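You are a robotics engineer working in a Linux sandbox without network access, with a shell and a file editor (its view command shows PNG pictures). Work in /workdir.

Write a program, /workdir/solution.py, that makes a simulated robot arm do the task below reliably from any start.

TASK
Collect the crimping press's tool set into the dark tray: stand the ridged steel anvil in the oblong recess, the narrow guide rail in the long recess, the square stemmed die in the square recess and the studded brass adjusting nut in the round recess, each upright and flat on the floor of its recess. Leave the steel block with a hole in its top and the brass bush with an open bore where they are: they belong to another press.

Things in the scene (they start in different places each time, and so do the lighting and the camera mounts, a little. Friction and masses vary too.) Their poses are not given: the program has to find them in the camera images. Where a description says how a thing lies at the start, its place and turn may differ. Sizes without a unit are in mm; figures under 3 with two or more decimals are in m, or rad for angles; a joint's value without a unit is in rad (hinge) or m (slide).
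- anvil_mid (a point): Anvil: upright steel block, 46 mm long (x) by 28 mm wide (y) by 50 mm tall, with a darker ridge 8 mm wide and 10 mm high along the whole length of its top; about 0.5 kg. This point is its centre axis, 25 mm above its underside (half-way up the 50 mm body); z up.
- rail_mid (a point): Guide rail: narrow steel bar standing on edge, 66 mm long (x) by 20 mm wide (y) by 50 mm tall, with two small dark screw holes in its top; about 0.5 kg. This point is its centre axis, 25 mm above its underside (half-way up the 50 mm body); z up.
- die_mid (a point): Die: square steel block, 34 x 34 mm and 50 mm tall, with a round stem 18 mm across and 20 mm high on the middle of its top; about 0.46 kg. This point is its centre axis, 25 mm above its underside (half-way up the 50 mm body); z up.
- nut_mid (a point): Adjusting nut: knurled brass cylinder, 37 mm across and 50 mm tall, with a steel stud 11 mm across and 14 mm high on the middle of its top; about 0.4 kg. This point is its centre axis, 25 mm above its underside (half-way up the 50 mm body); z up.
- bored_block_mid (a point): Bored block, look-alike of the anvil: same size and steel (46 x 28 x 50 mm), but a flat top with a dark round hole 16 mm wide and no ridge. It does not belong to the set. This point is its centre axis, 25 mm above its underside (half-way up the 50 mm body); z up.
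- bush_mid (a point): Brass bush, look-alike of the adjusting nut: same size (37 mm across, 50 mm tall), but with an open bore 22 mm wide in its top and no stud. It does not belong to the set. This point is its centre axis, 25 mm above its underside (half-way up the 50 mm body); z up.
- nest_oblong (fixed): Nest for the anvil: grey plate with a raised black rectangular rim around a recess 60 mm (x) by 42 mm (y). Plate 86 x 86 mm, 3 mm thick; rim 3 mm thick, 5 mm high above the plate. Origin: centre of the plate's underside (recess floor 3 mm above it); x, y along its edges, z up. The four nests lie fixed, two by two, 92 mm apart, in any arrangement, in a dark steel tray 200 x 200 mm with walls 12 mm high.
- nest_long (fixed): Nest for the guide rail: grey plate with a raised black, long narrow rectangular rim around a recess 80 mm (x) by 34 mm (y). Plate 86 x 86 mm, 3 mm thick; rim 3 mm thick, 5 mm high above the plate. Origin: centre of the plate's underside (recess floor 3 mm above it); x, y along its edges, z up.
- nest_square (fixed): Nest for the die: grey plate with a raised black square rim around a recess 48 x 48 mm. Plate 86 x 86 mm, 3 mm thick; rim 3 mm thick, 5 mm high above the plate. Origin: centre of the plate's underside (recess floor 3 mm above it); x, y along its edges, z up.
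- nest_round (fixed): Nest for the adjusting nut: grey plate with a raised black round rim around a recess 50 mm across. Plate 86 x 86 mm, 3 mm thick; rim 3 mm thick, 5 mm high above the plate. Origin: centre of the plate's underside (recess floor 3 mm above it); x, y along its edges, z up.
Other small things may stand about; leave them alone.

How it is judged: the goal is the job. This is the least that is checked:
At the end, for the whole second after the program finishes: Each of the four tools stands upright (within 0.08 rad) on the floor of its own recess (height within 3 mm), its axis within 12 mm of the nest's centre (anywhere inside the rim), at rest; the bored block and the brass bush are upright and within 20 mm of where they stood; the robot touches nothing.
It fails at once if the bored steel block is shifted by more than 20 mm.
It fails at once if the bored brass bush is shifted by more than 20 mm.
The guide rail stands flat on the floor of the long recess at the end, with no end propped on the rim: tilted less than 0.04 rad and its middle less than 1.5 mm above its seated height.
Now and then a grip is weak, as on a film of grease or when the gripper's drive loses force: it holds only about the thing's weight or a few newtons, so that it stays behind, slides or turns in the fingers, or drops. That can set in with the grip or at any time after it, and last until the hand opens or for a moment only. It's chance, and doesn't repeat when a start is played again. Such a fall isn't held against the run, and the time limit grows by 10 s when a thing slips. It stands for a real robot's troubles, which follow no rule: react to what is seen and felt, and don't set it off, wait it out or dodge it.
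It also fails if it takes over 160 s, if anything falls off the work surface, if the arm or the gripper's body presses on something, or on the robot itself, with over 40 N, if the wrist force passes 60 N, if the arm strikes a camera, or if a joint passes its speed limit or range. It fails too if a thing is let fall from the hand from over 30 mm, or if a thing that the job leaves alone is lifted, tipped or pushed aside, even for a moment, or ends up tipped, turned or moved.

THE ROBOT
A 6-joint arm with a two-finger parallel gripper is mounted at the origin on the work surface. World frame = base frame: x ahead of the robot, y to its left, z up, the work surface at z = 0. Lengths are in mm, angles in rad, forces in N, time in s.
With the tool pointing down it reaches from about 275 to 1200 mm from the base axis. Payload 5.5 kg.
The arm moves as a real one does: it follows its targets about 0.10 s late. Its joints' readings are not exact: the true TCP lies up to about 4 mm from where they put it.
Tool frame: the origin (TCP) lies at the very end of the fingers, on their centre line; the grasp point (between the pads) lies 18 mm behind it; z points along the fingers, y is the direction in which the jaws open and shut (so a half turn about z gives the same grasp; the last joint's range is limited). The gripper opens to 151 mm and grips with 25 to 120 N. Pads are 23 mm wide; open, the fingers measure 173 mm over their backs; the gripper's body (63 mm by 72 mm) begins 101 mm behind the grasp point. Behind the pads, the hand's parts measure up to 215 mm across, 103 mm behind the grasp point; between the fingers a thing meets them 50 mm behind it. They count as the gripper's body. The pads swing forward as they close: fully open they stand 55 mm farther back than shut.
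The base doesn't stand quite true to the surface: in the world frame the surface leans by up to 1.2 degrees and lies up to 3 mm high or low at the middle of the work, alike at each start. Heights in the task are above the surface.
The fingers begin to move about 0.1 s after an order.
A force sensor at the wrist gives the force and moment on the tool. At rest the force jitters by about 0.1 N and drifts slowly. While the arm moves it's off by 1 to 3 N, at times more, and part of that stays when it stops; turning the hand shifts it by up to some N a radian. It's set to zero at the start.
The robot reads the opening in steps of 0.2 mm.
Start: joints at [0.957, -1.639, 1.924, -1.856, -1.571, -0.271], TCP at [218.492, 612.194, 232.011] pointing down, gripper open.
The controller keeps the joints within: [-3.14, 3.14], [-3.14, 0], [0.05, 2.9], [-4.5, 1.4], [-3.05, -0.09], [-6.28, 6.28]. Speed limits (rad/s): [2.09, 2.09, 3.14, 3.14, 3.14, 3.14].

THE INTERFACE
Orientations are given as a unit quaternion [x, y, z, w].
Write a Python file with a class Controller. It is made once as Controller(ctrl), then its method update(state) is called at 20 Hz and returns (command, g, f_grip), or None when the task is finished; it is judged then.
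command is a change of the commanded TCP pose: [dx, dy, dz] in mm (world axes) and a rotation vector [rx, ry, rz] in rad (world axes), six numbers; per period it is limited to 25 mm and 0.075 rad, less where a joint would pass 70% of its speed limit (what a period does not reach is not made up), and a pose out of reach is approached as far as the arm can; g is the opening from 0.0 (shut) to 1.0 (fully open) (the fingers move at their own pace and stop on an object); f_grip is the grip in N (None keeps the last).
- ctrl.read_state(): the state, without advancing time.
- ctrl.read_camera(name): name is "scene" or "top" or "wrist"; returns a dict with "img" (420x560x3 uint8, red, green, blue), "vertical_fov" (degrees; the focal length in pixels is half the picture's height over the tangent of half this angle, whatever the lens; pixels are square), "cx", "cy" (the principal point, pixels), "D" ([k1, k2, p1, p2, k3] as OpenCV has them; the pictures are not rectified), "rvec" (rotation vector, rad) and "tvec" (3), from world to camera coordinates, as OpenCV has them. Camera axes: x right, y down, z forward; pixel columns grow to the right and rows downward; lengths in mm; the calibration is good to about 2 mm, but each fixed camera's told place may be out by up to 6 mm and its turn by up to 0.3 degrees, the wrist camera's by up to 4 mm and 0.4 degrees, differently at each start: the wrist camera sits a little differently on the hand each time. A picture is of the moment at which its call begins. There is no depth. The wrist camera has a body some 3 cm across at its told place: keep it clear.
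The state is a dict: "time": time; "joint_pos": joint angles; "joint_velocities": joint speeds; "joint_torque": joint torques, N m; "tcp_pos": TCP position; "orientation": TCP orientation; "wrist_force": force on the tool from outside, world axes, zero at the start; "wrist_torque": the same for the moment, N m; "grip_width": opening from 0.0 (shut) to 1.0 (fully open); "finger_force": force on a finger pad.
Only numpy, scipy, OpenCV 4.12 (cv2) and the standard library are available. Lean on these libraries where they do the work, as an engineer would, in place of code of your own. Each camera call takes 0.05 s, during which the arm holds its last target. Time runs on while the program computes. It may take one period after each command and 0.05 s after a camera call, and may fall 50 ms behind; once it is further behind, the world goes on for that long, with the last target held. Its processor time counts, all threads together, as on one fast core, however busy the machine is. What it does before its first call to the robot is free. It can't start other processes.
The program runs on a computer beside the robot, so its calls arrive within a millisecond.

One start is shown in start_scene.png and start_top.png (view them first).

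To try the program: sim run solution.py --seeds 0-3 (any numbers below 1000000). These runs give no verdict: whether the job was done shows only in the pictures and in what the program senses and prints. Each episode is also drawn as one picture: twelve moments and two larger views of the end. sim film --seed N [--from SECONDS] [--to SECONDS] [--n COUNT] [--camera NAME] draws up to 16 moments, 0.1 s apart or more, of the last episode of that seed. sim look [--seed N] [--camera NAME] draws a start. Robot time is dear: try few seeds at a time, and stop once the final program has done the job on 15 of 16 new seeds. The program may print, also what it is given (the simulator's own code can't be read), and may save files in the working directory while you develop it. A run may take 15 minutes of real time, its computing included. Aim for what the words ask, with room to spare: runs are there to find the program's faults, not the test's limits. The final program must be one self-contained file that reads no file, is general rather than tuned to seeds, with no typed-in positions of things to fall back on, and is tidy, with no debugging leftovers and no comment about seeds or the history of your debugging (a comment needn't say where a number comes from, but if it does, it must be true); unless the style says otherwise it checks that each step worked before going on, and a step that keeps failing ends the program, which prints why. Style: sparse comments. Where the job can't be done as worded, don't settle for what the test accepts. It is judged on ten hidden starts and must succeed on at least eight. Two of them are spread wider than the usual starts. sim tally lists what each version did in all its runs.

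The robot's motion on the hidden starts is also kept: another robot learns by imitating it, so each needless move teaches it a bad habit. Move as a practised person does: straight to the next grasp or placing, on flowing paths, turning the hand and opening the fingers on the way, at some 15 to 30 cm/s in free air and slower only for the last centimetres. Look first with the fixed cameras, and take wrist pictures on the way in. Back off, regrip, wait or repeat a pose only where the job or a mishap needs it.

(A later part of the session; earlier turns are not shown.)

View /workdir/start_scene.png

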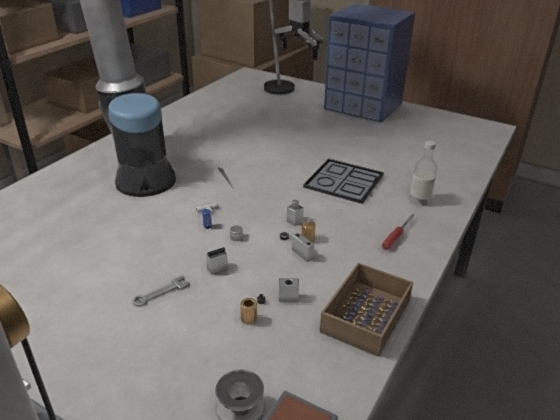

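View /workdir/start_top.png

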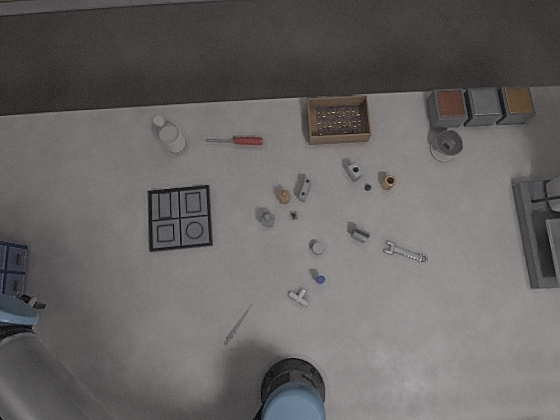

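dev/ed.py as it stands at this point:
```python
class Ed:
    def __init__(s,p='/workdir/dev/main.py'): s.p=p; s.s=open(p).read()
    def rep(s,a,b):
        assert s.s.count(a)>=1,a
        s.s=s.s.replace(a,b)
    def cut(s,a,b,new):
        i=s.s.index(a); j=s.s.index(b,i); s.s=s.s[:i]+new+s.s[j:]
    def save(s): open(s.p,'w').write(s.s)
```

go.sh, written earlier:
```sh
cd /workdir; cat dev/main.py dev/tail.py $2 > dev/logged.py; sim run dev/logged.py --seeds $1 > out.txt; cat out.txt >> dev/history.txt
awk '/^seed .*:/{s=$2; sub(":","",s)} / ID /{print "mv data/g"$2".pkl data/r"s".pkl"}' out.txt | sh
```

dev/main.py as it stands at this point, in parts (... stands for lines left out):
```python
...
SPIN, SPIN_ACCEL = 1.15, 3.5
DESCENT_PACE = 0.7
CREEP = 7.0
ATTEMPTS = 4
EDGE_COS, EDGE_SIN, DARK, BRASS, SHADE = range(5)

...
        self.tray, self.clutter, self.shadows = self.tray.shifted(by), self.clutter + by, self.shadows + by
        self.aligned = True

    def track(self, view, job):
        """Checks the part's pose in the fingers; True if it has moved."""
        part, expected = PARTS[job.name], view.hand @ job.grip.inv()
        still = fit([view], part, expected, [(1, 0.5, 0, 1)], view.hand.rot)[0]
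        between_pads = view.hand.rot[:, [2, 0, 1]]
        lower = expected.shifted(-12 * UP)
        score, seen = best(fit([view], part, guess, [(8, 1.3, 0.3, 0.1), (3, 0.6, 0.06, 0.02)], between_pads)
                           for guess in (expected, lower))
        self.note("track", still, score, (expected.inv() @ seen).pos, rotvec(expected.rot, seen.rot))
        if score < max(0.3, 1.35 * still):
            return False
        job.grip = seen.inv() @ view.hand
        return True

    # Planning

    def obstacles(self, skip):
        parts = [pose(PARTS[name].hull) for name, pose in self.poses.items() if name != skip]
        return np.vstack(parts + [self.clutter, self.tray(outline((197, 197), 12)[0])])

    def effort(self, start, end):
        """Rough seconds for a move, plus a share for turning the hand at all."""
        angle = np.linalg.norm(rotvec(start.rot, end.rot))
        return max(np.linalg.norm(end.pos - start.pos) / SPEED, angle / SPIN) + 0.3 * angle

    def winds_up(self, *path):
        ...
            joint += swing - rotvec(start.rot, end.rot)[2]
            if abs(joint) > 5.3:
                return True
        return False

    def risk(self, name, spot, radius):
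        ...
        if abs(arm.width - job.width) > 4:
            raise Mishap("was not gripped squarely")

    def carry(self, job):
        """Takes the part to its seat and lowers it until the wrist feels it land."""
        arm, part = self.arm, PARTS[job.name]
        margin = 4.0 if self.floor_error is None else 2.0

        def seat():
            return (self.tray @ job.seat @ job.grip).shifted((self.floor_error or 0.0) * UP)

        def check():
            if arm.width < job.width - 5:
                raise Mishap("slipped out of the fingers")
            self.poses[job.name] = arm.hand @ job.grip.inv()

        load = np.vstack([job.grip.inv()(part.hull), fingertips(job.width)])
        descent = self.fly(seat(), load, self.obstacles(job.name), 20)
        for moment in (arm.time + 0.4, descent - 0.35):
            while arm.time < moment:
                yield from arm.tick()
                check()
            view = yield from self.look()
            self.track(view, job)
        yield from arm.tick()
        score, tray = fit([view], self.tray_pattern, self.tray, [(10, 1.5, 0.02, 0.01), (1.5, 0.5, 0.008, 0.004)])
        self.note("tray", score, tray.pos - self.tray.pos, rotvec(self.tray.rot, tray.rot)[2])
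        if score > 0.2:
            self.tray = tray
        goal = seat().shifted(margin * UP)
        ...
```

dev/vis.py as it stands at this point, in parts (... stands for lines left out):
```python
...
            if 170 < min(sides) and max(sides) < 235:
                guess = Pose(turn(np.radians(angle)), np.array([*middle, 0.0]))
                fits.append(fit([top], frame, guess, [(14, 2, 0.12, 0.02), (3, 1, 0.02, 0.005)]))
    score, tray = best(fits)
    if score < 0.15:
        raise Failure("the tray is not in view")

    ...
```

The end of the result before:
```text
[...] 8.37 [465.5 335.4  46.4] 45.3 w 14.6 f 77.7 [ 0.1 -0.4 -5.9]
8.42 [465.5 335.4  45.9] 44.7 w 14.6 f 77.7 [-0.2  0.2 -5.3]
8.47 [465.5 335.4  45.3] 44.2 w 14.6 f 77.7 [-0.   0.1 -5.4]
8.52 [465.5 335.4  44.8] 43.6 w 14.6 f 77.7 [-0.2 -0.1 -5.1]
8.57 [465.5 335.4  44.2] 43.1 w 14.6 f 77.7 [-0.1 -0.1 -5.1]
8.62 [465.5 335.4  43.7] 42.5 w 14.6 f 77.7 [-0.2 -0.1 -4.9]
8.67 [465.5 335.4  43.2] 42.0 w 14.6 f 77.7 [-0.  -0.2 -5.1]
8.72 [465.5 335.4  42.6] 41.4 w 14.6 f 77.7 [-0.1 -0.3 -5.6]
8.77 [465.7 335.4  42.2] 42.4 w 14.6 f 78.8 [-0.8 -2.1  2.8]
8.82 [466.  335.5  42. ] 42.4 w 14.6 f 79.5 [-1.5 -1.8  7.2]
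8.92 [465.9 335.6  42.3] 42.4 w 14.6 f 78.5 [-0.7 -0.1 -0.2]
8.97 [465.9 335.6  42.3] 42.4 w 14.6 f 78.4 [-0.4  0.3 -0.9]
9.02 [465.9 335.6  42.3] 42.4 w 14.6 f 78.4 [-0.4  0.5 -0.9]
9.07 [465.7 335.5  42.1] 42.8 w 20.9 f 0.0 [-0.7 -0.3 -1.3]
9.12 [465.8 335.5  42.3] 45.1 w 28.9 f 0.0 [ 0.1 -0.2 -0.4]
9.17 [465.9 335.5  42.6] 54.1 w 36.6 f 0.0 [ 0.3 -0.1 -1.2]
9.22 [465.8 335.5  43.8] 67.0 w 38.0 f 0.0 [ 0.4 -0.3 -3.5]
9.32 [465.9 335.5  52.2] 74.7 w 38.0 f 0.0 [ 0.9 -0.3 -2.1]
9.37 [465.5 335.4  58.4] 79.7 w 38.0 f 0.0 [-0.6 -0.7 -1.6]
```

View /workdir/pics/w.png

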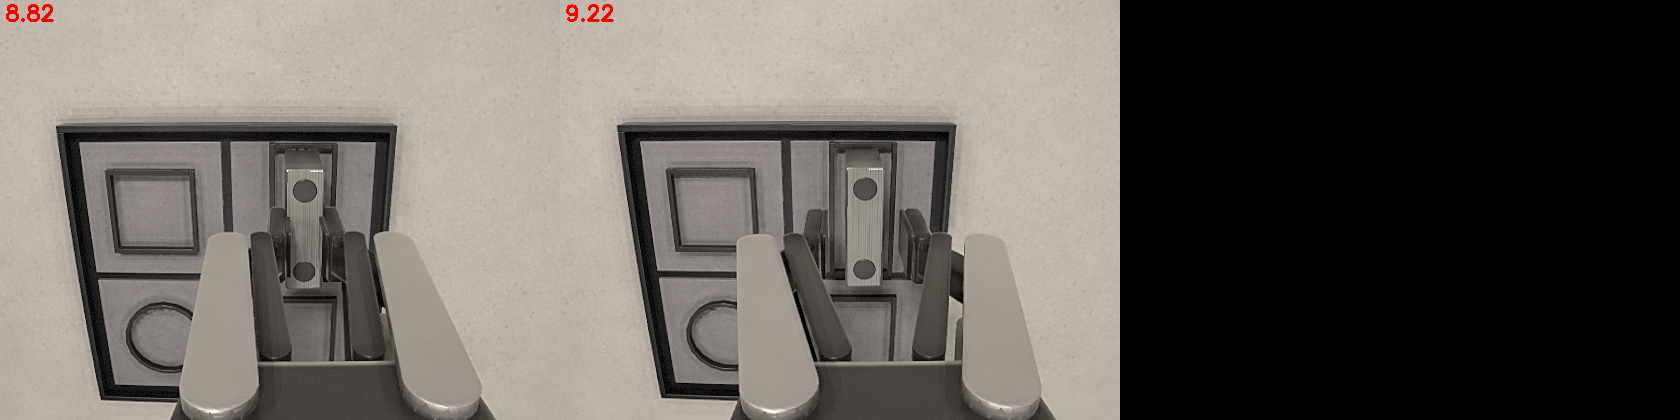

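```bash
cd /workdir; PYTHONPATH=dev python3 - <<'E'
from ed import Ed
e=Ed()
e.rep("27.0, 70.0","27.0, 50.0"); e.rep("ATTEMPTS = 4","ATTEMPTS = 6")
e.rep("    match: float = 0.0\n","    first_grip: Pose = None\n    match: float = 0.0\n")
e.cut("    def track(","    # Planning",'''    def track(self, view, job):
        """Checks the part's pose in the fingers; True if it has slid or turned."""
        part, hand = PARTS[job.name], view.hand
        first, last = hand @ job.first_grip.inv(), hand @ job.grip.inv()
        still = fit([view], part, last, [(0.5, 0.5, 0, 1)], hand.rot)[0]
        if still > 0.8 * job.match:
            return False
        pivot, slide, pitch = hand(-12 * UP), 22.0, 0.0
        places = pivot + grid(span(1.5, 0.5), span(1, 0.5)) @ hand.rot.T
        for slides, pitches in ((span(26, 3.2), span(0.48, 0.12)), (span(5, 1), span(0.1, 0.033))):
            tries = grid(slide + slides, pitch + pitches)
            turns = turn(tries[:, 1], hand.rot[:, 1])
            offsets = np.einsum("nij,nj->ni", turns, first.pos - pivot - tries[:, :1] * UP)
            scores = view.score(part, turns @ first.rot, places, offsets) - 0.2 * np.abs(tries[:, 1:2])
            i, j = np.unravel_index(scores.argmax(), scores.shape)
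            slide, pitch = tries[i, :2]
        seen = Pose(turns[i] @ first.rot, places[j] + offsets[i])
        self.note("track", job.match, still, scores[i, j], slide, pitch)
        if scores[i, j] < max(0.28, still + 0.1) or np.abs(seen(part.hull) - last(part.hull)).max() < 2:
            return False
        job.grip, job.match = seen.inv() @ hand, scores[i, j]
        return True

''')
e.cut("    def carry(","    def set_down",'''    def carry(self, job):
        """Takes the part to its seat, planning anew whenever it shifts in the fingers."""
        arm, part, origin = self.arm, PARTS[job.name], self.poses[job.name]
        job.first_grip = job.grip
        for _ in range(ATTEMPTS):
            if (yield from self.set_down(job)):
                return
            print(f"{arm.time:.1f} s: the {job.name} is not sitting right in the fingers.")
            self.poses[job.name] = arm.hand @ job.grip.inv()
            arm.brake(0.2)
            arm.force, job.slipped, job.match = FIRM_GRIP, True, 1.0
            yield from self.close()
            if arm.width < 2:
                raise Mishap("slipped out")
            found = self.track((yield from self.look(holding=True)), job)
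            if arm.width < job.width - 9:
                job.width = arm.width + 6
                if not found:  # caught by the boss on its top
                    job.grip = Pose(job.grip.rot, (part.hull[:, 2].max() - 6) * UP)
            barely_held = np.linalg.norm(job.grip.pos - job.first_grip.pos) > 24
            if barely_held and np.linalg.norm(arm.hand.pos[:2] - origin.pos[:2]) < 40:
                job.seat, job.nested = self.tray.inv() @ origin, False
        raise Failure(f"the {job.name} cannot be set down")

''')
e.rep("margin = 10.0 if","margin = 7.0 if")
e.cut("        forces, due, aimed","            if not job.match",'''        forces, due, width = [], arm.time, arm.width
        while arm.time < arm.end:
            # The fingers give a little as soon as the part slides towards their tips.
            if arm.width < width - (0.3 if arm.time < slow - 0.1 else 6):
                return False
            self.poses[name] = arm.hand @ job.grip.inv()
            forces.append(arm.state["wrist_force"][2])
            if arm.time > drop.start and forces[-1] - np.median(forces[-10:]) > (4 if arm.time > slow else 10):
                break
            if not due <= arm.time < slow - 0.2:
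                yield from arm.tick()
                continue
            view = yield from self.look(holding=True)
            self.poses[name] = view.hand @ job.grip.inv()
            due = np.clip(descent - 0.2, arm.time + 0.09, arm.time + 0.6)
''')
e.rep("[(3, 0.5, 0, 1)], view.hand.rot)","[(5, 0.5, 0, 1)], view.hand.rot)")
e.rep("job.grip, job.match = seen.inv() @ view.hand, max(score, 0.45)","job.match = max(score, 0.55)\n                if score > 0.35:\n                    job.grip = job.first_grip = seen.inv() @ view.hand")
e.cut("            elif not aimed","\n        error =",'''            elif descent - 0.2 < arm.time < slow - 0.25:
                self.sight_tray(view)
                trim = (seat().pos - arm.goal.pos) * [1, 1, 0]
                if np.linalg.norm(trim) > 1:
                    arm.steer(arm.goal.shifted(trim), pace=0.3)
''')
e.rep("arm.opening, deadline = job.opening - 2, arm.time + 1.0\n        while arm.width < job.width + 6","arm.opening, deadline = job.opening - 2, arm.time + 1.0\n        while arm.width < job.opening - 11")
e.rep("            return False\n        score, tray","            return\n        score, tray"); e.rep("        return score > 0.12\n","")
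e.rep("if shown < 0.15","if shown < 0.25")
e.save()
E
cat > dev/topple.py <<'E'

_B2=Controller
class Controller(_B2):
    hit=()
    def carry(s,job):
        if job.name in s.hit:
            return (yield from super().carry(job))
        s.hit+=(job.name,); arm=s.arm; part=PARTS[job.name]
        rng=np.random.default_rng(int(s.ctrl.fr[0][1]['tvec'][2]*100)+len(s.hit))
        ob=KDTree(np.vstack([p(PARTS[n].hull) for n,p in s.poses.items() if n!=job.name]+[s.clutter])[:,:2])
        a,b=s.poses[job.name].pos,(s.tray@job.seat).pos
        for i in range(2000):
            p=a+(b-a)*rng.uniform(.2,1.1)+rng.normal(0,30,3); p[2]=56
            rot=turn(rng.uniform(-1,1))@arm.goal.rot@turn(rng.choice([-1,1])*rng.uniform(.6,.9),[0,1,0] if job.name!='rail' and rng.random()<.7 else [1,0,0])
            h=Pose(rot,p-rot@job.grip.inv().pos)
            if ob.query(p[:2])[0]>85 and reachable(h) and clearance(h,70,s.obstacles(job.name))>10: break
        arm.steer(arm.goal.shifted(120*UP)); yield from arm.run_until(arm.end)
        arm.steer(h.shifted(100*UP),pace=.5); yield from arm.run_until(arm.end)
        arm.steer(h); yield from arm.run_until(arm.end+.1)
        arm.opening=job.width+12; yield from arm.run_until(arm.time+.2)
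        s.poses[job.name]=arm.hand@job.grip.inv()
        arm.steer(h.shifted(70*UP)); yield from arm.run_until(arm.end)
        arm.steer(Pose(Rotation.align_vectors(-UP,rot[:,2])[0].as_matrix()@rot,arm.goal.pos),pace=.6); yield from arm.run_until(arm.end)
        raise Mishap('TOPPLED at %s'%p)
E
sh dev/go.sh 8-10 dev/topple.py; grep -v " tray " out.txt | sed 's/np.float64//g;s/array//g'
```

```text
seed 8: stopped at 102.02 s: the force at the wrist passed 60 N (102.02 s, 2.63 s of it while the program computed)
  peaks (forces smoothed over 0.04 s; joint_speed as a share of its limit): {'wrist_N': 70.96, 'joint_speed': 0.59}
  printed:
    1.62 plan nut 3.05 37 57 [  0.     0.   -10.19] 28.26
    4.57 sight nut 0.67 0.85 45.18 [2.57 1.29 0.  ] 0.00
    5.47 closed 34.86 28.20 [0.12 0.17 2.79]
    13.2 s: the nut TOPPLED at [444.6  352.52  56.  ].
    13.82 search [(0.69, ([477.18, 406.4 ,  31.19]), (1.51)), (0.69, ([493.3 , 323.85,  26.83]), (1.66)), (0.68, ([492.05, 334.98,  32.47]), (1.69)), (0.6, ([417.17, 327.19,  25.32]), (1.6))]
    14.02 plan die 2.55 34 54 [ 0.    0.   -9.84] 32.64
    16.02 sight die 0.39 0.81 37.71 [-0.62  2.62  0.  ] 0.04
    17.17 closed 33.59 27.77 [0.39 0.11 2.69]
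    23.4 s: the die TOPPLED at [503.73  68.72  56.  ].
    24.02 search [(0.6, ([513.03,  32.57,  16.6 ]), (1.57)), (0.52, ([461.52,  42.66,  16.6 ]), (1.57)), (0.51, ([476.68,  45.18,  16.6 ]), (1.57)), (0.5, ([474.61,  43.09,  16.6 ]), (1.57))]
    24.22 plan anvil 2.48 28 48 [ 0.    0.   -9.25] 69.00
    26.52 sight anvil 0.67 0.97 13.21 [-0.62 -2.75  0.  ] -0.06
    27.42 closed 27.26 29.33 [0.24 0.18 2.94]
    36.9 s: the anvil TOPPLED at [512.39 277.9   56.  ].
    37.57 search [(0.85, ([522.97, 304.58,  35.5 ]), (1.58)), (0.82, ([523.  , 304.54,  26.94]), (1.58)), (0.8, ([511.9 , 310.22,  35.77]), (1.6)), (0.79, ([515.37, 288.31,  38.61]), (1.49))]
    37.90 plan rail 2.97 20 40 [ 0.    0.   -8.63] 69.00
    40.00 sight rail 0.70 0.80 41.39 [-2.75  0.    0.  ] 0.02
    41.05 closed 19.02 29.46 [0.57 0.52 3.1 ]
    49.5 s: the rail TOPPLED at [496.91 191.92  56.  ].
    50.10 search [(0.75, ([481.5 , 221.83,  11.6 ]), (1.52)), (0.71, ([481.71, 221.82,  10.84]), (1.62)), (0.7, ([485.47, 232.86,  34.77]), (1.51)), (0.64, ([482.53, 237.73,  32.37]), (2.88))]
    50.39 plan nut 3.06 37 57 [ 0.   -8.35 -5.84] 14.49
    51.74 sight nut 0.16 1.00 45.35 [ 4.12 -2.75  0.  ] -0.08
    51.89 sight nut 0.16 1.00 41.95 [ 4.5  -0.62  0.  ] -0.10
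    52.04 sight nut 0.20 1.00 38.02 [6.5 1.  0. ] -0.09
    52.19 sight nut 0.17 1.00 25.09 [7.12 3.25 0.  ] -0.09
    52.34 sight nut 0.15 1.00 10.46 [-0.25 -5.88  0.  ] 0.24
    52.49 sight nut 0.16 1.00 7.93 [ 4.12 -5.5   0.  ] 0.27
    52.5 s: the nut is not where it was expected.
    53.49 search [(0.63, ([495.74, 414.79,  26.59]), (1.49)), (0.63, ([497.67, 415.28,  26.92]), (1.48)), (0.53, ([478.56, 462.94,  19.88]), (1.66)), (0.44, ([450.28, 405.14,  38.64]), (0.1))]
    53.88 plan anvil 3.09 28 48 [ 7.57  0.   -5.3 ] 12.39
    54.18 sight anvil 0.17 1.00 53.14 [ -4.38 -12.     0.  ] 0.30
    54.33 sight anvil 0.14 1.00 46.48 [ -4.38 -11.     0.  ] 0.22
    54.48 sight anvil 0.16 1.00 37.56 [ -1.   -10.12   0.  ] 0.12
    54.63 sight anvil 0.18 1.00 20.34 [ 10.58 -13.33   0.  ] -0.06
    54.78 sight anvil 0.22 1.00 9.06 [ -6.62 -11.75   0.  ] 0.17
    54.93 sight anvil 0.20 1.00 7.94 [ -3.62 -13.5    0.  ] -0.19
    54.9 s: the anvil is not where it was expected.
    55.88 search [(0.64, ([525.65, 325.29,  28.14]), (1.67)), (0.62, ([584.  , 343.89,  21.1 ]), (1.73)), (0.62, ([586.68, 332.11,  20.63]), (1.7)), (0.59, ([499.  , 272.13,  32.59]), (0.02))]
    56.41 plan nut 5.13 37 53 [ 0.   -2.61 -1.83] 11.43
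    57.51 sight nut 0.18 1.00 47.50 [-9.62 10.25  0.  ] 0.22
    57.66 sight nut 0.13 1.00 44.29 [-7.75 -4.62  0.  ] -0.06
    57.81 sight nut 0.10 1.00 41.01 [-6.  -2.5  0. ] -0.03
    57.96 sight nut 0.10 1.00 34.30 [-8.25 -0.62  0.  ] -0.02
    58.11 sight nut 0.10 1.00 14.39 [-10.25 -13.5    0.  ] 0.13
    58.26 sight nut 0.16 1.00 8.10 [-12.    -7.88   0.  ] 0.21
    58.3 s: the nut is not where it was expected.
    59.31 search [(0.62, ([477.56, 420.32,  27.2 ]), (1.68)), (0.56, ([541.5 , 433.66,  21.24]), (1.72)), (0.52, ([528.31, 436.7 ,  27.43]), (1.69)), (0.35, ([476.59, 432.95,  33.16]), (1.42))]
    59.72 plan anvil 6.59 46 66 [ 0.   -8.07 -8.07] 12.36
    62.22 sight anvil 0.31 1.00 41.63 [ 3.96 10.42  0.  ] 0.30
    62.37 sight anvil 0.33 1.00 39.73 [ 0.62 10.    0.  ] -0.02
    62.52 sight anvil 0.38 1.00 37.72 [13.5   8.75  0.  ] 0.02
    62.67 sight anvil 0.34 1.00 28.84 [4.38 3.12 0.  ] 0.04
    62.82 sight anvil 0.37 1.00 12.78 [9.17 3.33 0.  ] 0.00
    62.97 sight anvil 0.33 1.00 8.08 [1.38 1.38 0.  ] 0.02
    64.02 closed 0.00 0.00 [0.64 0.36 0.32]
    64.0 s: the anvil was not gripped squarely.
    65.22 search [(0.68, ([496.7 , 271.3 ,  32.82]), (0.04)), (0.61, ([520.91, 397.68,  21.97]), (1.58)), (0.59, ([535.38, 329.04,  20.6 ]), (1.57)), (0.58, ([538.13, 326.12,  22.38]), (1.57))]
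    65.59 plan anvil 5.16 28 40 [ 0.   -0.    4.75] 15.15
    67.59 sight anvil 0.57 1.00 37.96 [4.75 4.5  0.  ] 0.03
    68.74 closed 26.83 27.65 [-0.01  0.65  3.92]
    68.89 held 0.62 [0. 0. 0.]
    71.14 landed -3.46 0.00 1.69 0.91
    71.29 miss [ 0.36  0.96 -3.61] [-0.  0.  0.]
    71.69 seated 0.75 [-2.41 -0.82  0.  ] [0. 0. 0.]
    71.84 plan rail 6.87 66 86 [-0.2  -4.55 -8.32] 12.82
    73.89 sight rail 0.66 1.00 73.67 [0.88 2.   0.  ] -0.02
    75.09 closed 64.86 29.41 [ 0.54 -0.64  3.49]
    75.24 held 0.46 [ 0.   -0.86  1.23]
    78.99 landed 2.26 0.00 2.01 0.52
    79.14 miss [-0.15  0.18  2.  ] [0. 0. 0.]
    79.59 seated 0.73 [0.48 2.11 0.  ] [0.   0.   0.02]
    79.69 plan nut 8.83 37 49 [0.   3.12 2.19] 8.03
    81.19 sight nut 0.65 0.85 45.38 [ 13. -13.   0.] -0.02
    82.19 closed 0.00 0.00 [ 0.61 -0.14 -0.57]
    82.2 s: the nut was not gripped squarely.
    83.34 search [(0.74, ([499.11, 368.26,  31.69]), (1.49)), (0.73, ([490.03, 411.31,  32.17]), (1.47)), (0.52, ([520.97, 418.89,  31.82]), (1.66)), (0.49, ([501.14, 416.34,  28.15]), (1.42))]
    83.53 plan nut 9.32 37 53 [ 0.   -2.61 -1.83] 5.26
    84.67 sight nut 0.36 0.99 52.24 [ 5.12 -9.38  0.  ] -0.19
    84.83 sight nut 0.50 1.00 50.61 [  1.75 -10.75   0.  ] -0.21
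    86.03 closed 10.56 22.13 [8.36 6.7  8.93]
    86.0 s: the nut was not gripped squarely.
    87.17 search [(0.76, ([475.95, 347.64,  25.61]), (1.53)), (0.71, ([484.63, 345.79,  30.22]), (1.6)), (0.66, ([486.77, 402.21,  25.77]), (1.53)), (0.63, ([487.16, 400.26,  30.82]), (1.52))]
    87.34 plan nut 4.44 37 57 [ 0.28 -1.57 -8.18] 10.91
    89.74 sight nut 0.11 1.00 57.13 [13.17 -6.58  0.  ] -0.08
    89.89 sight nut 0.10 1.00 56.24 [7.25 7.25 0.  ] -0.18
    90.04 sight nut 0.12 1.00 55.22 [11.  8.  0.] -0.02
    90.19 sight nut 0.07 1.00 48.51 [1.88 6.25 0.  ] -0.20
    90.34 sight nut 0.14 1.00 28.20 [11.5  -4.38  0.  ] -0.03
    90.49 sight nut 0.07 1.00 11.33 [ 5.75 -1.62  0.  ] -0.30
    90.64 sight nut 0.11 1.00 7.98 [5. 6. 0.] -0.20
    90.6 s: the nut is not where it was expected.
    91.69 search [(0.59, ([451.12, 341.39,  27.2 ]), (1.47)), (0.46, ([467.01, 329.71,  27.19]), (1.46)), (0.44, ([480.99, 333.66,  26.39]), (1.64)), (0.43, ([463.89, 345.9 ,  29.86]), (1.56))]
    91.88 plan die 2.62 34 54 [ 0.   -4.42 -6.96] 69.00
    92.68 sight die 0.21 1.00 73.61 [12.19  3.56  0.  ] -0.21
    92.83 sight die 0.19 1.00 71.48 [-10.54   9.75   0.  ] -0.12
    92.98 sight die 0.20 1.00 69.17 [-8.25 11.    0.  ] -0.08
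    93.13 sight die 0.19 1.00 61.47 [13.33  4.33  0.  ] -0.19
    93.28 sight die 0.20 1.00 40.21 [6.92 8.67 0.  ] -0.22
    93.43 sight die 0.24 1.00 18.21 [ 2.  11.5  0. ] -0.13
    93.58 sight die 0.22 0.95 10.87 [10.12  5.25  0.  ] -0.30
    93.6 s: the die is not where it was expected.
    94.68 search [(0.62, ([493.07,  51.09,  16.6 ]), (1.57)), (0.37, ([477.45,  66.86,  16.6 ]), (1.57)), (0.34, ([533.76,  43.86,  16.6 ]), (1.57)), (0.32, ([516.53,  75.4 ,  16.6 ]), (1.57))]
    94.78 plan die 3.96 34 54 [ 0.   -4.42 -6.96] 60.43
    95.83 sight die 0.42 1.00 56.26 [-3.58  0.67  0.  ] -0.02
    96.93 closed 33.59 26.15 [-0.73 -0.7   6.89]
    97.08 held 0.21 [-0.5   3.54 -3.54]
    97.83 track 0.55 -0.04 0.26 -6.00 0.45
    98.58 track 0.55 -0.03 0.29 -6.00 0.14
    98.6 s: the die is not sitting right in the fingers.
    98.93 track 1.00 0.24 0.26 -0.75 0.46
    99.08 track 1.00 0.25 0.27 0.25 0.43
    99.83 track 1.00 0.22 0.26 0.50 0.48
    100.58 track 1.00 0.18 0.20 8.75 0.31
    101.33 track 1.00 0.20 0.18 4.50 0.45
    101.58 track 1.00 0.25 0.26 30.50 0.12
    101.83 track 1.00 0.22 0.31 37.00 0.12
seed 9: ran (103.92 s, 3.27 s of it while the program computed)
  peaks (forces smoothed over 0.04 s; joint_speed as a share of its limit): {'wrist_N': 22.11, 'joint_speed': 0.61}
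  printed:
    1.47 plan nut 3.84 37 57 [  0.     0.   -10.19] 15.77
    5.37 sight nut 0.70 0.87 28.79 [-4.14 -4.64  0.  ] 0.00
    6.27 closed 34.86 28.55 [-0.21 -0.07  1.55]
    13.5 s: the nut TOPPLED at [590.49 105.42  56.  ].
    14.17 search [(0.72, ([560.76,  73.85,  17.7 ]), (1.57)), (0.69, ([561.36,  73.76,  17.7 ]), (1.57)), (0.62, ([609.28,  72.78,  17.7 ]), (1.57)), (0.53, ([588.57,  81.4 ,  17.7 ]), (1.57))]
    14.37 plan die 1.67 34 54 [ 0.    0.   -9.84] 54.84
    15.82 sight die 0.64 0.85 20.25 [2.75 1.37 0.  ] -0.09
    16.77 closed 33.38 28.91 [ 0.31 -0.65  2.99]
    23.9 s: the die TOPPLED at [637.38 186.    56.  ].
    24.57 search [(0.82, ([645.59, 237.73,  32.28]), (1.53)), (0.8, ([650.4 , 239.08,  31.69]), (1.51)), (0.79, ([650.01, 238.65,  32.61]), (1.52)), (0.54, ([572.49, 221.2 ,  26.63]), (1.59))]
    24.85 plan anvil 1.84 28 48 [ 0.    0.   -9.25] 34.88
    25.80 sight anvil 0.62 1.00 44.76 [-1.38  1.38  0.  ] -0.15
    27.05 closed 27.26 28.76 [0.09 0.06 2.86]
    34.9 s: the anvil TOPPLED at [712.23 345.15  56.  ].
    35.55 search [(0.71, ([646.1 , 324.98,  36.26]), (1.53)), (0.7, ([650.19, 284.3 ,  37.75]), (1.66)), (0.63, ([646.55, 282.57,  28.1 ]), (1.67)), (0.61, ([699.34, 344.6 ,  27.32]), (1.71))]
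    35.88 plan rail 2.85 20 40 [ 0.    0.   -8.63] 55.32
    37.63 sight rail 0.71 1.00 44.55 [0.67 2.08 0.  ] 0.02
    38.83 closed 19.02 28.61 [0.34 0.24 2.56]
    46.0 s: the rail TOPPLED at [528.48 259.9   56.  ].
    46.68 search [(1.01, ([533.38, 207.55,  43.49]), (1.72)), (0.94, ([534.86, 211.41,  27.5 ]), (1.7)), (0.9, ([534.48, 213.09,  29.85]), (1.69)), (0.85, ([555.49, 274.04,  45.46]), (1.59))]
    47.11 plan nut 3.54 37 57 [ 0.   -7.61 -5.84] 27.15
    48.76 sight nut 0.43 0.88 30.24 [-0.75 11.75  0.  ] -0.14
    49.66 closed 48.81 28.45 [-1.17 -0.3   4.77]
    49.7 s: the nut was not gripped squarely.
    50.91 search [(0.56, ([590.36,  89.32,  17.7 ]), (1.57)), (0.55, ([578.74,  86.34,  17.7 ]), (1.57)), (0.48, ([563.6 ,  86.39,  17.7 ]), (1.57)), (0.45, ([563.1 ,  80.27,  17.7 ]), (1.57))]
    51.18 plan die 4.38 34 54 [-0.15 -7.29 -5.62] 17.38
    53.93 sight die 0.28 1.00 39.78 [ 0.75 -1.75  0.  ] 0.04
    54.08 sight die 0.30 1.00 38.49 [ 2.38 -0.5   0.  ] 0.11
    54.23 sight die 0.30 1.00 36.95 [2.5  3.25 0.  ] 0.16
    54.38 sight die 0.28 1.00 28.80 [  4.38 -13.25   0.  ] 0.06
    54.53 sight die 0.28 1.00 12.77 [ 8.38 -4.12  0.  ] 0.11
    54.68 sight die 0.27 1.00 7.95 [0.5  1.38 0.  ] 0.00
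    54.83 sight die 0.31 1.00 7.95 [ 4.   -3.38  0.  ] 0.27
    56.23 closed 0.00 0.00 [-0.24 -0.05 -0.12]
    56.2 s: the die was not gripped squarely.
    57.38 search [(0.64, ([644.44, 255.02,  31.78]), (1.82)), (0.52, ([631.02, 268.31,  43.15]), (0.37)), (0.43, ([636.91, 263.98,  30.82]), (1.64)), (0.43, ([623.44, 263.3 ,  33.59]), (1.63))]
    57.67 plan anvil 3.44 28 48 [ 7.57  0.   -5.3 ] 13.78
    58.17 sight anvil 0.07 0.86 40.10 [-10.62  -7.75   0.  ] 0.18
    58.32 sight anvil 0.14 1.00 22.74 [ 2.25 -0.25  0.  ] -0.06
    58.47 sight anvil 0.17 1.00 9.77 [ 7.42 -2.08  0.  ] -0.13
    58.62 sight anvil 0.18 1.00 8.37 [6.88 0.   0.  ] -0.13
    58.6 s: the anvil is not where it was expected.
    59.57 search [(0.69, ([636.87, 351.68,  23.19]), (1.67)), (0.62, ([625.67, 350.57,  24.42]), (1.69)), (0.57, ([650.81, 276.82,  34.33]), (0.12)), (0.57, ([695.18, 356.65,  28.82]), (1.76))]
    60.19 plan nut 4.40 37 57 [ 0.   -7.61 -5.84] 23.08
    60.94 sight nut 0.43 0.81 63.83 [ 3.88 -4.62  0.  ] -0.30
    62.09 closed 37.19 24.85 [-0.63 -0.17  2.66]
    62.24 held 0.44 [-4.   -0.86  1.23]
    62.99 track 0.55 0.41 0.47 1.50 0.00
    63.3 s: the nut is not sitting right in the fingers.
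    63.69 track 1.00 0.19 0.40 8.00 0.05
    66.89 landed 9.90 0.00 20.58 0.04
    67.04 miss [ 3.06 -1.08  9.97] [-0.01 -0.01 -0.  ]
    67.49 seated 0.39 [-2.45 -4.92  0.  ] [0. 0. 0.]
    67.64 plan rail 3.85 20 40 [ 7.07 -0.   -4.95] 10.92
    67.79 sight rail 0.30 0.97 16.21 [ 0.   -2.75  0.  ] -0.15
    67.94 sight rail 0.30 0.88 28.92 [-2.25  5.75  0.  ] 0.28
    68.09 sight rail 0.50 1.00 25.84 [-1.75 -5.12  0.  ] -0.11
    69.29 closed 0.00 0.00 [-0.47 -0.28 -0.35]
    69.3 s: the rail was not gripped squarely.
    70.39 search [(0.75, ([528.07, 199.7 ,  41.26]), (1.6)), (0.66, ([509.28, 217.5 ,  40.46]), (1.59)), (0.62, ([513.48, 190.41,  33.88]), (1.55)), (0.62, ([531.78, 201.1 ,  21.29]), (1.57))]
    70.67 plan anvil 9.04 46 58 [0.   2.12 1.49] 9.92
    71.72 sight anvil 0.30 1.00 69.55 [ -5.38 -10.     0.  ] 0.00
    71.88 sight anvil 0.30 1.00 68.92 [ -3.62 -10.25   0.  ] -0.02
    72.03 sight anvil 0.28 1.00 68.25 [ -6.62 -10.75   0.  ] -0.02
    72.17 sight anvil 0.28 0.99 65.04 [  0.12 -13.5    0.  ] -0.06
    72.33 sight anvil 0.34 1.00 52.59 [ -3.38 -13.5    0.  ] -0.18
    72.47 sight anvil 0.33 1.00 26.68 [ -0.5 -13.    0. ] -0.18
    72.62 sight anvil 0.32 1.00 7.23 [  8.  -13.5   0. ] -0.10
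    73.67 closed 0.00 0.00 [-0.55 -0.29 -0.24]
    73.7 s: the anvil was not gripped squarely.
    74.83 search [(0.86, ([702.95, 326.96,  21.5 ]), (1.41)), (0.77, ([697.96, 343.9 ,  27.96]), (1.73)), (0.76, ([700.4 , 334.5 ,  28.23]), (1.74)), (0.76, ([699.9 , 335.9 ,  28.29]), (1.73))]
    75.32 plan anvil 5.47 46 66 [ 3.15  7.67 -7.01] 14.84
    76.57 sight anvil 0.26 0.88 53.25 [ 5.88 13.5   0.  ] 0.30
    76.72 sight anvil 0.17 0.83 51.23 [12. 10.  0.] -0.27
    77.17 sight anvil 0.21 0.86 14.74 [ 7.5 -3.   0. ] -0.30
    77.32 sight anvil 0.12 0.94 6.18 [8.12 8.12 0.  ] 0.26
    77.3 s: the anvil is not where it was expected.
    78.37 search [(0.67, ([654.63, 332.31,  40.44]), (1.75)), (0.66, ([649.08, 326.91,  27.91]), (1.74)), (0.65, ([647.7 , 327.27,  26.44]), (1.74)), (0.64, ([648.92, 305.23,  38.01]), (1.66))]
    78.99 plan anvil 5.30 28 48 [ 7.57 -0.   -5.3 ] 11.92
    81.74 sight anvil 0.33 0.85 34.05 [ 5.88 -4.5   0.  ] -0.06
    81.89 sight anvil 0.31 0.95 26.91 [6.88 0.12 0.  ] -0.19
    82.04 sight anvil 0.28 1.00 11.05 [11.25 -4.    0.  ] -0.22
    82.19 sight anvil 0.37 1.00 5.94 [ 5.88 -3.75  0.  ] -0.26
    82.34 sight anvil 0.38 1.00 5.70 [ 4.5  -3.75  0.  ] -0.24
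    83.69 closed 0.00 0.00 [-0.42 -0.31 -0.2 ]
    83.7 s: the anvil was not gripped squarely.
    84.84 search [(0.81, ([698.96, 344.05,  26.94]), (1.7)), (0.81, ([699.01, 343.23,  26.56]), (1.69)), (0.8, ([702.5 , 328.27,  26.56]), (1.69)), (0.8, ([701.09, 340.96,  16.88]), (1.7))]
    85.08 plan anvil 10.59 28 40 [-3.89  0.    2.73] 5.75
    85.98 sight anvil 0.41 0.89 43.45 [5.88 8.   0.  ] -0.27
    87.03 closed 26.83 28.76 [ 0.33 -0.52  0.92]
    87.18 held 0.17 [-2.01 -0.5  -2.87]
    87.93 track 0.55 0.13 0.34 27.50 0.12
    87.9 s: the anvil is not sitting right in the fingers.
    88.28 track 1.00 0.33 0.29 12.25 0.12
    88.43 track 1.00 0.34 0.31 11.25 0.15
    88.78 track 1.00 0.47 0.46 19.50 0.12
    89.03 track 1.00 0.33 0.37 34.75 0.12
    91.08 landed -15.72 0.00 -5.56 1.79
    91.23 track 1.00 0.28 0.30 5.50 0.09
    91.23 miss [  6.3   -0.81 -15.83] [-0.03 -0.03 -0.  ]
    91.2 s: the anvil is not sitting right in the fingers.
    91.58 track 1.00 0.34 0.30 5.50 0.09
    91.73 track 1.00 0.34 0.29 1.50 0.09
    93.73 landed -15.90 0.00 -5.24 1.81
    93.88 track 1.00 0.32 0.32 5.50 0.09
    93.88 miss [  6.3   -0.84 -15.91] [-0.03 -0.03 -0.  ]
    93.9 s: the anvil is not sitting right in the fingers.
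    94.23 track 1.00 0.33 0.29 5.50 0.09
    94.38 track 1.00 0.30 0.29 2.50 0.09
    96.38 landed -15.89 0.00 -5.60 1.81
    96.53 track 1.00 0.29 0.30 2.50 0.09
    96.53 miss [  6.31  -0.82 -15.89] [-0.03 -0.03 -0.  ]
    96.5 s: the anvil is not sitting right in the fingers.
    96.88 track 1.00 0.28 0.28 4.50 0.09
    97.03 track 1.00 0.34 0.29 1.50 0.09
    99.03 landed -15.86 0.00 -5.51 1.81
    99.18 track 1.00 0.32 0.30 0.00 0.09
    99.18 miss [  6.31  -0.84 -15.91] [-0.03 -0.03 -0.  ]
    99.2 s: the anvil is not sitting right in the fingers.
    99.53 track 1.00 0.29 0.28 5.50 0.09
    99.68 track 1.00 0.30 0.28 5.50 0.09
    101.68 landed -15.86 0.00 -5.76 1.81
    101.83 track 1.00 0.34 0.31 2.50 0.09
    101.83 miss [  6.33  -0.81 -15.9 ] [-0.03 -0.03 -0.  ]
    101.8 s: the anvil is not sitting right in the fingers.
    102.18 track 1.00 0.32 0.28 4.25 0.09
    Stopped: the anvil cannot be set down.
    ID 222918
seed 10: ran (84.66 s, 3.16 s of it while the program computed)
  peaks (forces smoothed over 0.04 s; joint_speed as a share of its limit): {'wrist_N': 22.85, 'joint_speed': 0.49}
  printed:
    1.43 plan nut 3.47 37 57 [  0.     0.   -10.19] 53.52
    4.33 sight nut 0.03 0.92 83.63 [15.96  6.18  0.  ] 0.00
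    4.48 sight nut 0.48 1.00 77.03 [ 3.86 -1.29  0.  ] 0.00
    5.53 closed 34.86 27.13 [0.02 0.53 3.96]
    13.1 s: the nut TOPPLED at [486.42 263.87  56.  ].
    13.73 search [(0.61, ([478.73, 266.5 ,  35.33]), (0.23)), (0.59, ([494.8 , 282.99,  32.45]), (1.46)), (0.56, ([476.43, 207.64,  25.72]), (1.61)), (0.39, ([485.8 , 273.43,  31.71]), (1.49))]
    13.93 plan nut 0.57 37 57 [  0.     0.   -10.19] 22.40
    14.08 sight nut 0.59 1.00 43.00 [ 0.   -1.38  0.  ] 0.28
    15.18 closed 34.86 27.01 [ 0.58 -0.24  1.74]
    15.33 held 0.59 [-0.46  0.19  0.  ]
    16.58 landed 2.96 0.00 2.00 0.33
    16.73 miss [-0.05  0.03  2.81] [ 0.    0.   -0.01]
    17.18 seated 0.69 [-1.03 -0.23  0.  ] [0. 0. 0.]
    17.33 plan anvil 1.75 28 48 [ 0.    0.   -9.25] 48.74
    18.53 sight anvil 0.70 0.87 35.42 [-0.25  4.25  0.  ] 0.02
    19.58 closed 27.26 29.24 [ 0.77 -0.65  3.51]
    26.1 s: the anvil TOPPLED at [595.99  80.05  56.  ].
    26.73 search [(0.73, ([618.95,  53.65,  24.79]), (1.54)), (0.73, ([620.4 ,  53.63,  24.79]), (1.54)), (0.71, ([606.38,  71.18,  27.21]), (0.1)), (0.71, ([606.22, 102.88,  23.29]), (1.6))]
    27.22 plan die 1.43 34 54 [ 0.    0.   -9.84] 30.40
    28.02 sight die 0.57 1.00 42.14 [0.62 0.75 0.  ] -0.05
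    29.32 closed 33.17 29.33 [ 0.61 -0.47  2.71]
    36.5 s: the die TOPPLED at [618.53 205.97  56.  ].
    37.17 search [(0.79, ([600.61, 219.99,  30.7 ]), (1.6)), (0.78, ([602.02, 223.64,  30.7 ]), (1.6)), (0.67, ([586.18, 225.79,  24.65]), (1.56)), (0.67, ([587.63, 229.55,  29.55]), (1.54))]
    37.50 plan rail 3.27 20 40 [ 0.    0.   -8.63] 69.00
    39.85 sight rail 0.58 0.90 39.09 [-0.62 -2.    0.  ] -0.03
    40.80 closed 19.02 29.18 [ 0.03 -0.38  3.25]
    46.9 s: the rail TOPPLED at [ 468.67 -269.77   56.  ].
    47.50 search [(0.78, ([ 457.57, -269.  ,   25.  ]), (0.0)), (0.75, ([ 457.98, -268.91,   25.  ]), (0.0)), (0.72, ([ 457.07, -269.5 ,   25.  ]), (3.14)), (0.71, ([ 456.98, -269.41,   25.  ]), (3.14))]
    47.76 plan rail 0.57 20 40 [ 0.    0.   -8.63] 69.00
    47.91 sight rail 0.78 1.00 66.09 [-0.  0.  0.] 0.00
    48.76 closed 19.02 28.65 [ 0.61 -0.22  2.43]
    48.91 held 0.80 [0.5 0.5 0. ]
    51.66 landed 0.21 0.00 10.53 0.60
    51.81 miss [ 2.08 -0.99  0.17] [ 0. -0.  0.]
    52.26 seated 0.80 [-1.83  0.33  0.  ] [0. 0. 0.]
    52.36 plan die 3.20 34 54 [ 0.   -8.06 -5.65] 14.22
    53.26 sight die 0.20 0.72 34.70 [-0.5  -6.12  0.  ] 0.10
    53.41 sight die 0.21 0.83 34.70 [  9.33 -10.67   0.  ] 0.16
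    53.56 sight die 0.21 0.93 34.48 [  6.75 -10.75   0.  ] 0.10
    53.71 sight die 0.22 1.00 26.21 [-2.5  -6.38  0.  ] 0.00
    53.86 sight die 0.27 1.00 11.32 [-1.   -8.75  0.  ] -0.12
    54.01 sight die 0.21 1.00 7.89 [-9.25 -8.75  0.  ] -0.14
    54.0 s: the die is not where it was expected.
    55.01 search [(0.68, ([539.46, 166.26,  33.41]), (1.36)), (0.65, ([593.29, 222.58,  29.2 ]), (1.46)), (0.56, ([581.57, 224.89,  31.12]), (1.67)), (0.54, ([640.26, 234.95,  26.41]), (1.57))]
    55.39 plan anvil 3.67 28 48 [ 6.54 -0.   -6.54] 12.25
    56.09 sight anvil 0.22 1.00 50.37 [-0.12 -9.23  0.  ] -0.30
    56.24 sight anvil 0.17 0.97 46.07 [ 5.12 -9.75  0.  ] 0.09
    56.39 sight anvil 0.17 1.00 41.66 [ -0.12 -10.12   0.  ] -0.03
    56.54 sight anvil 0.16 1.00 31.27 [ -4.88 -10.62   0.  ] -0.14
    56.69 sight anvil 0.17 1.00 11.82 [-3.58 -8.83 -0.  ] 0.05
    56.84 sight anvil 0.13 1.00 9.64 [-11.    -2.75  -0.  ] -0.17
    56.8 s: the anvil is not where it was expected.
    57.84 search [(0.75, ([598.31,  73.74,  37.58]), (0.03)), (0.67, ([597.69,  63.01,  26.43]), (0.08)), (0.66, ([603.05,  64.08,  27.44]), (0.11)), (0.65, ([595.76,  59.55,  29.81]), (0.22))]
    58.23 plan anvil 2.04 28 48 [-0.    0.   -9.25] 20.04
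    60.52 sight anvil 0.65 1.00 36.76 [ 0.75 -2.25  0.  ] -0.04
    61.83 closed 27.26 28.19 [0.22 0.02 3.31]
    61.98 held 0.77 [-0.5  0.   0. ]
    63.52 landed 0.88 0.00 8.78 0.55
    63.67 miss [ 2.58 -0.27  0.82] [-0.   -0.    0.01]
    64.12 seated 0.75 [ 2.32 -0.17  0.  ] [0.   0.   0.02]
    64.17 plan die 15.43 34 54 [ 0.   -6.96 -6.96] 0.00
    66.72 sight die 0.17 1.00 40.66 [9.12 0.25 0.  ] -0.08
    66.88 sight die 0.16 1.00 40.67 [12.33  6.29  0.  ] 0.28
    67.03 sight die 0.21 1.00 40.53 [ 9.62 -2.75  0.  ] -0.11
    67.17 sight die 0.17 1.00 33.06 [ 5.75 -0.38  0.  ] 0.02
    67.33 sight die 0.17 1.00 15.67 [-10.12   4.     0.  ] -0.24
    67.47 sight die 0.15 1.00 8.45 [-13.5   11.38   0.  ] -0.02
    67.62 sight die 0.12 1.00 8.00 [-7.25  8.38  0.  ] -0.09
    67.6 s: the die is not where it was expected.
    68.62 search [(0.69, ([533.71, 217.73,  26.35]), (1.57)), (0.68, ([534.16, 219.46,  24.14]), (1.56)), (0.61, ([580.37, 198.95,  29.99]), (1.57)), (0.5, ([548.47, 214.76,  25.58]), (1.54))]
    68.95 plan die 9.22 34 46 [0.   2.38 3.4 ] 8.33
    72.45 sight die 0.33 1.00 61.16 [2.58 8.83 0.  ] -0.02
    72.60 sight die 0.20 1.00 60.79 [ 7.42 -2.58  0.  ] 0.23
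    72.75 sight die 0.28 1.00 60.31 [-9.38 12.5   0.  ] 0.05
    72.90 sight die 0.23 1.00 53.67 [12.12  8.12  0.  ] -0.06
    73.05 sight die 0.28 1.00 32.73 [-2.38 12.12  0.  ] 0.08
    73.20 sight die 0.23 1.00 13.30 [ 9.75 10.12  0.  ] -0.11
    73.35 sight die 0.27 1.00 8.22 [10.5 11.   0. ] -0.03
    73.3 s: the die is not where it was expected.
    74.40 search [(0.84, ([502.32, 179.55,  32.88]), (1.75)), (0.83, ([505.63, 178.58,  34.3 ]), (1.74)), (0.7, ([525.73, 187.69,  26.55]), (1.48)), (0.68, ([506.88, 199.48,  27.74]), (1.53))]
    74.52 plan die 11.98 34 46 [0.   3.4  2.38] 5.74
    77.82 sight die 0.22 1.00 57.37 [-6.12 -1.25  0.  ] 0.03
    77.97 sight die 0.27 1.00 57.19 [3.25 0.62 0.  ] -0.05
    78.12 sight die 0.31 1.00 56.59 [4.25 2.12 0.  ] -0.02
    78.27 sight die 0.28 1.00 46.84 [2.88 1.62 0.  ] -0.04
    78.42 sight die 0.15 1.00 24.77 [ 7.21 -1.33  0.  ] 0.17
    78.57 sight die 0.08 1.00 10.09 [10.12 -5.75  0.  ] -0.24
    78.72 sight die 0.04 1.00 7.99 [11.88 -3.25  0.  ] -0.19
    78.7 s: the die is not where it was expected.
    79.72 search [(0.52, ([524.21, 178.13,  34.02]), (1.68)), (0.44, ([504.77, 232.78,  34.67]), (1.8)), (0.44, ([517.42, 226.57,  28.6 ]), (1.57)), (0.41, ([554.61, 219.93,  28.6 ]), (1.57))]
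    79.95 plan die 14.75 34 50 [ 0.   -2.01  2.01] 6.64
    80.15 sight die 0.50 1.00 58.32 [-0.17  0.21  0.  ] 0.00
    81.45 closed 0.00 0.00 [ 0.19 -0.14  0.07]
    81.5 s: the die was not gripped squarely.
    82.60 search [(0.63, ([487.2 , 246.06,  32.63]), (1.62)), (0.63, ([485.59, 240.21,  31.61]), (1.63)), (0.58, ([475.89, 207.31,  25.1 ]), (1.63)), (0.55, ([477.31, 226.56,  33.79]), (1.62))]
    82.89 plan die 7.10 34 46 [0.   2.94 2.94] 9.92
    Stopped: the die is not seated after 6 attempts.
    ID 254908
seed 8 drawn, picture: /workdir/pics/film_27_8.png
seed 9 drawn, picture: /workdir/pics/film_27_9.png
seed 10 drawn, picture: /workdir/pics/film_27_10.png
3 run
```

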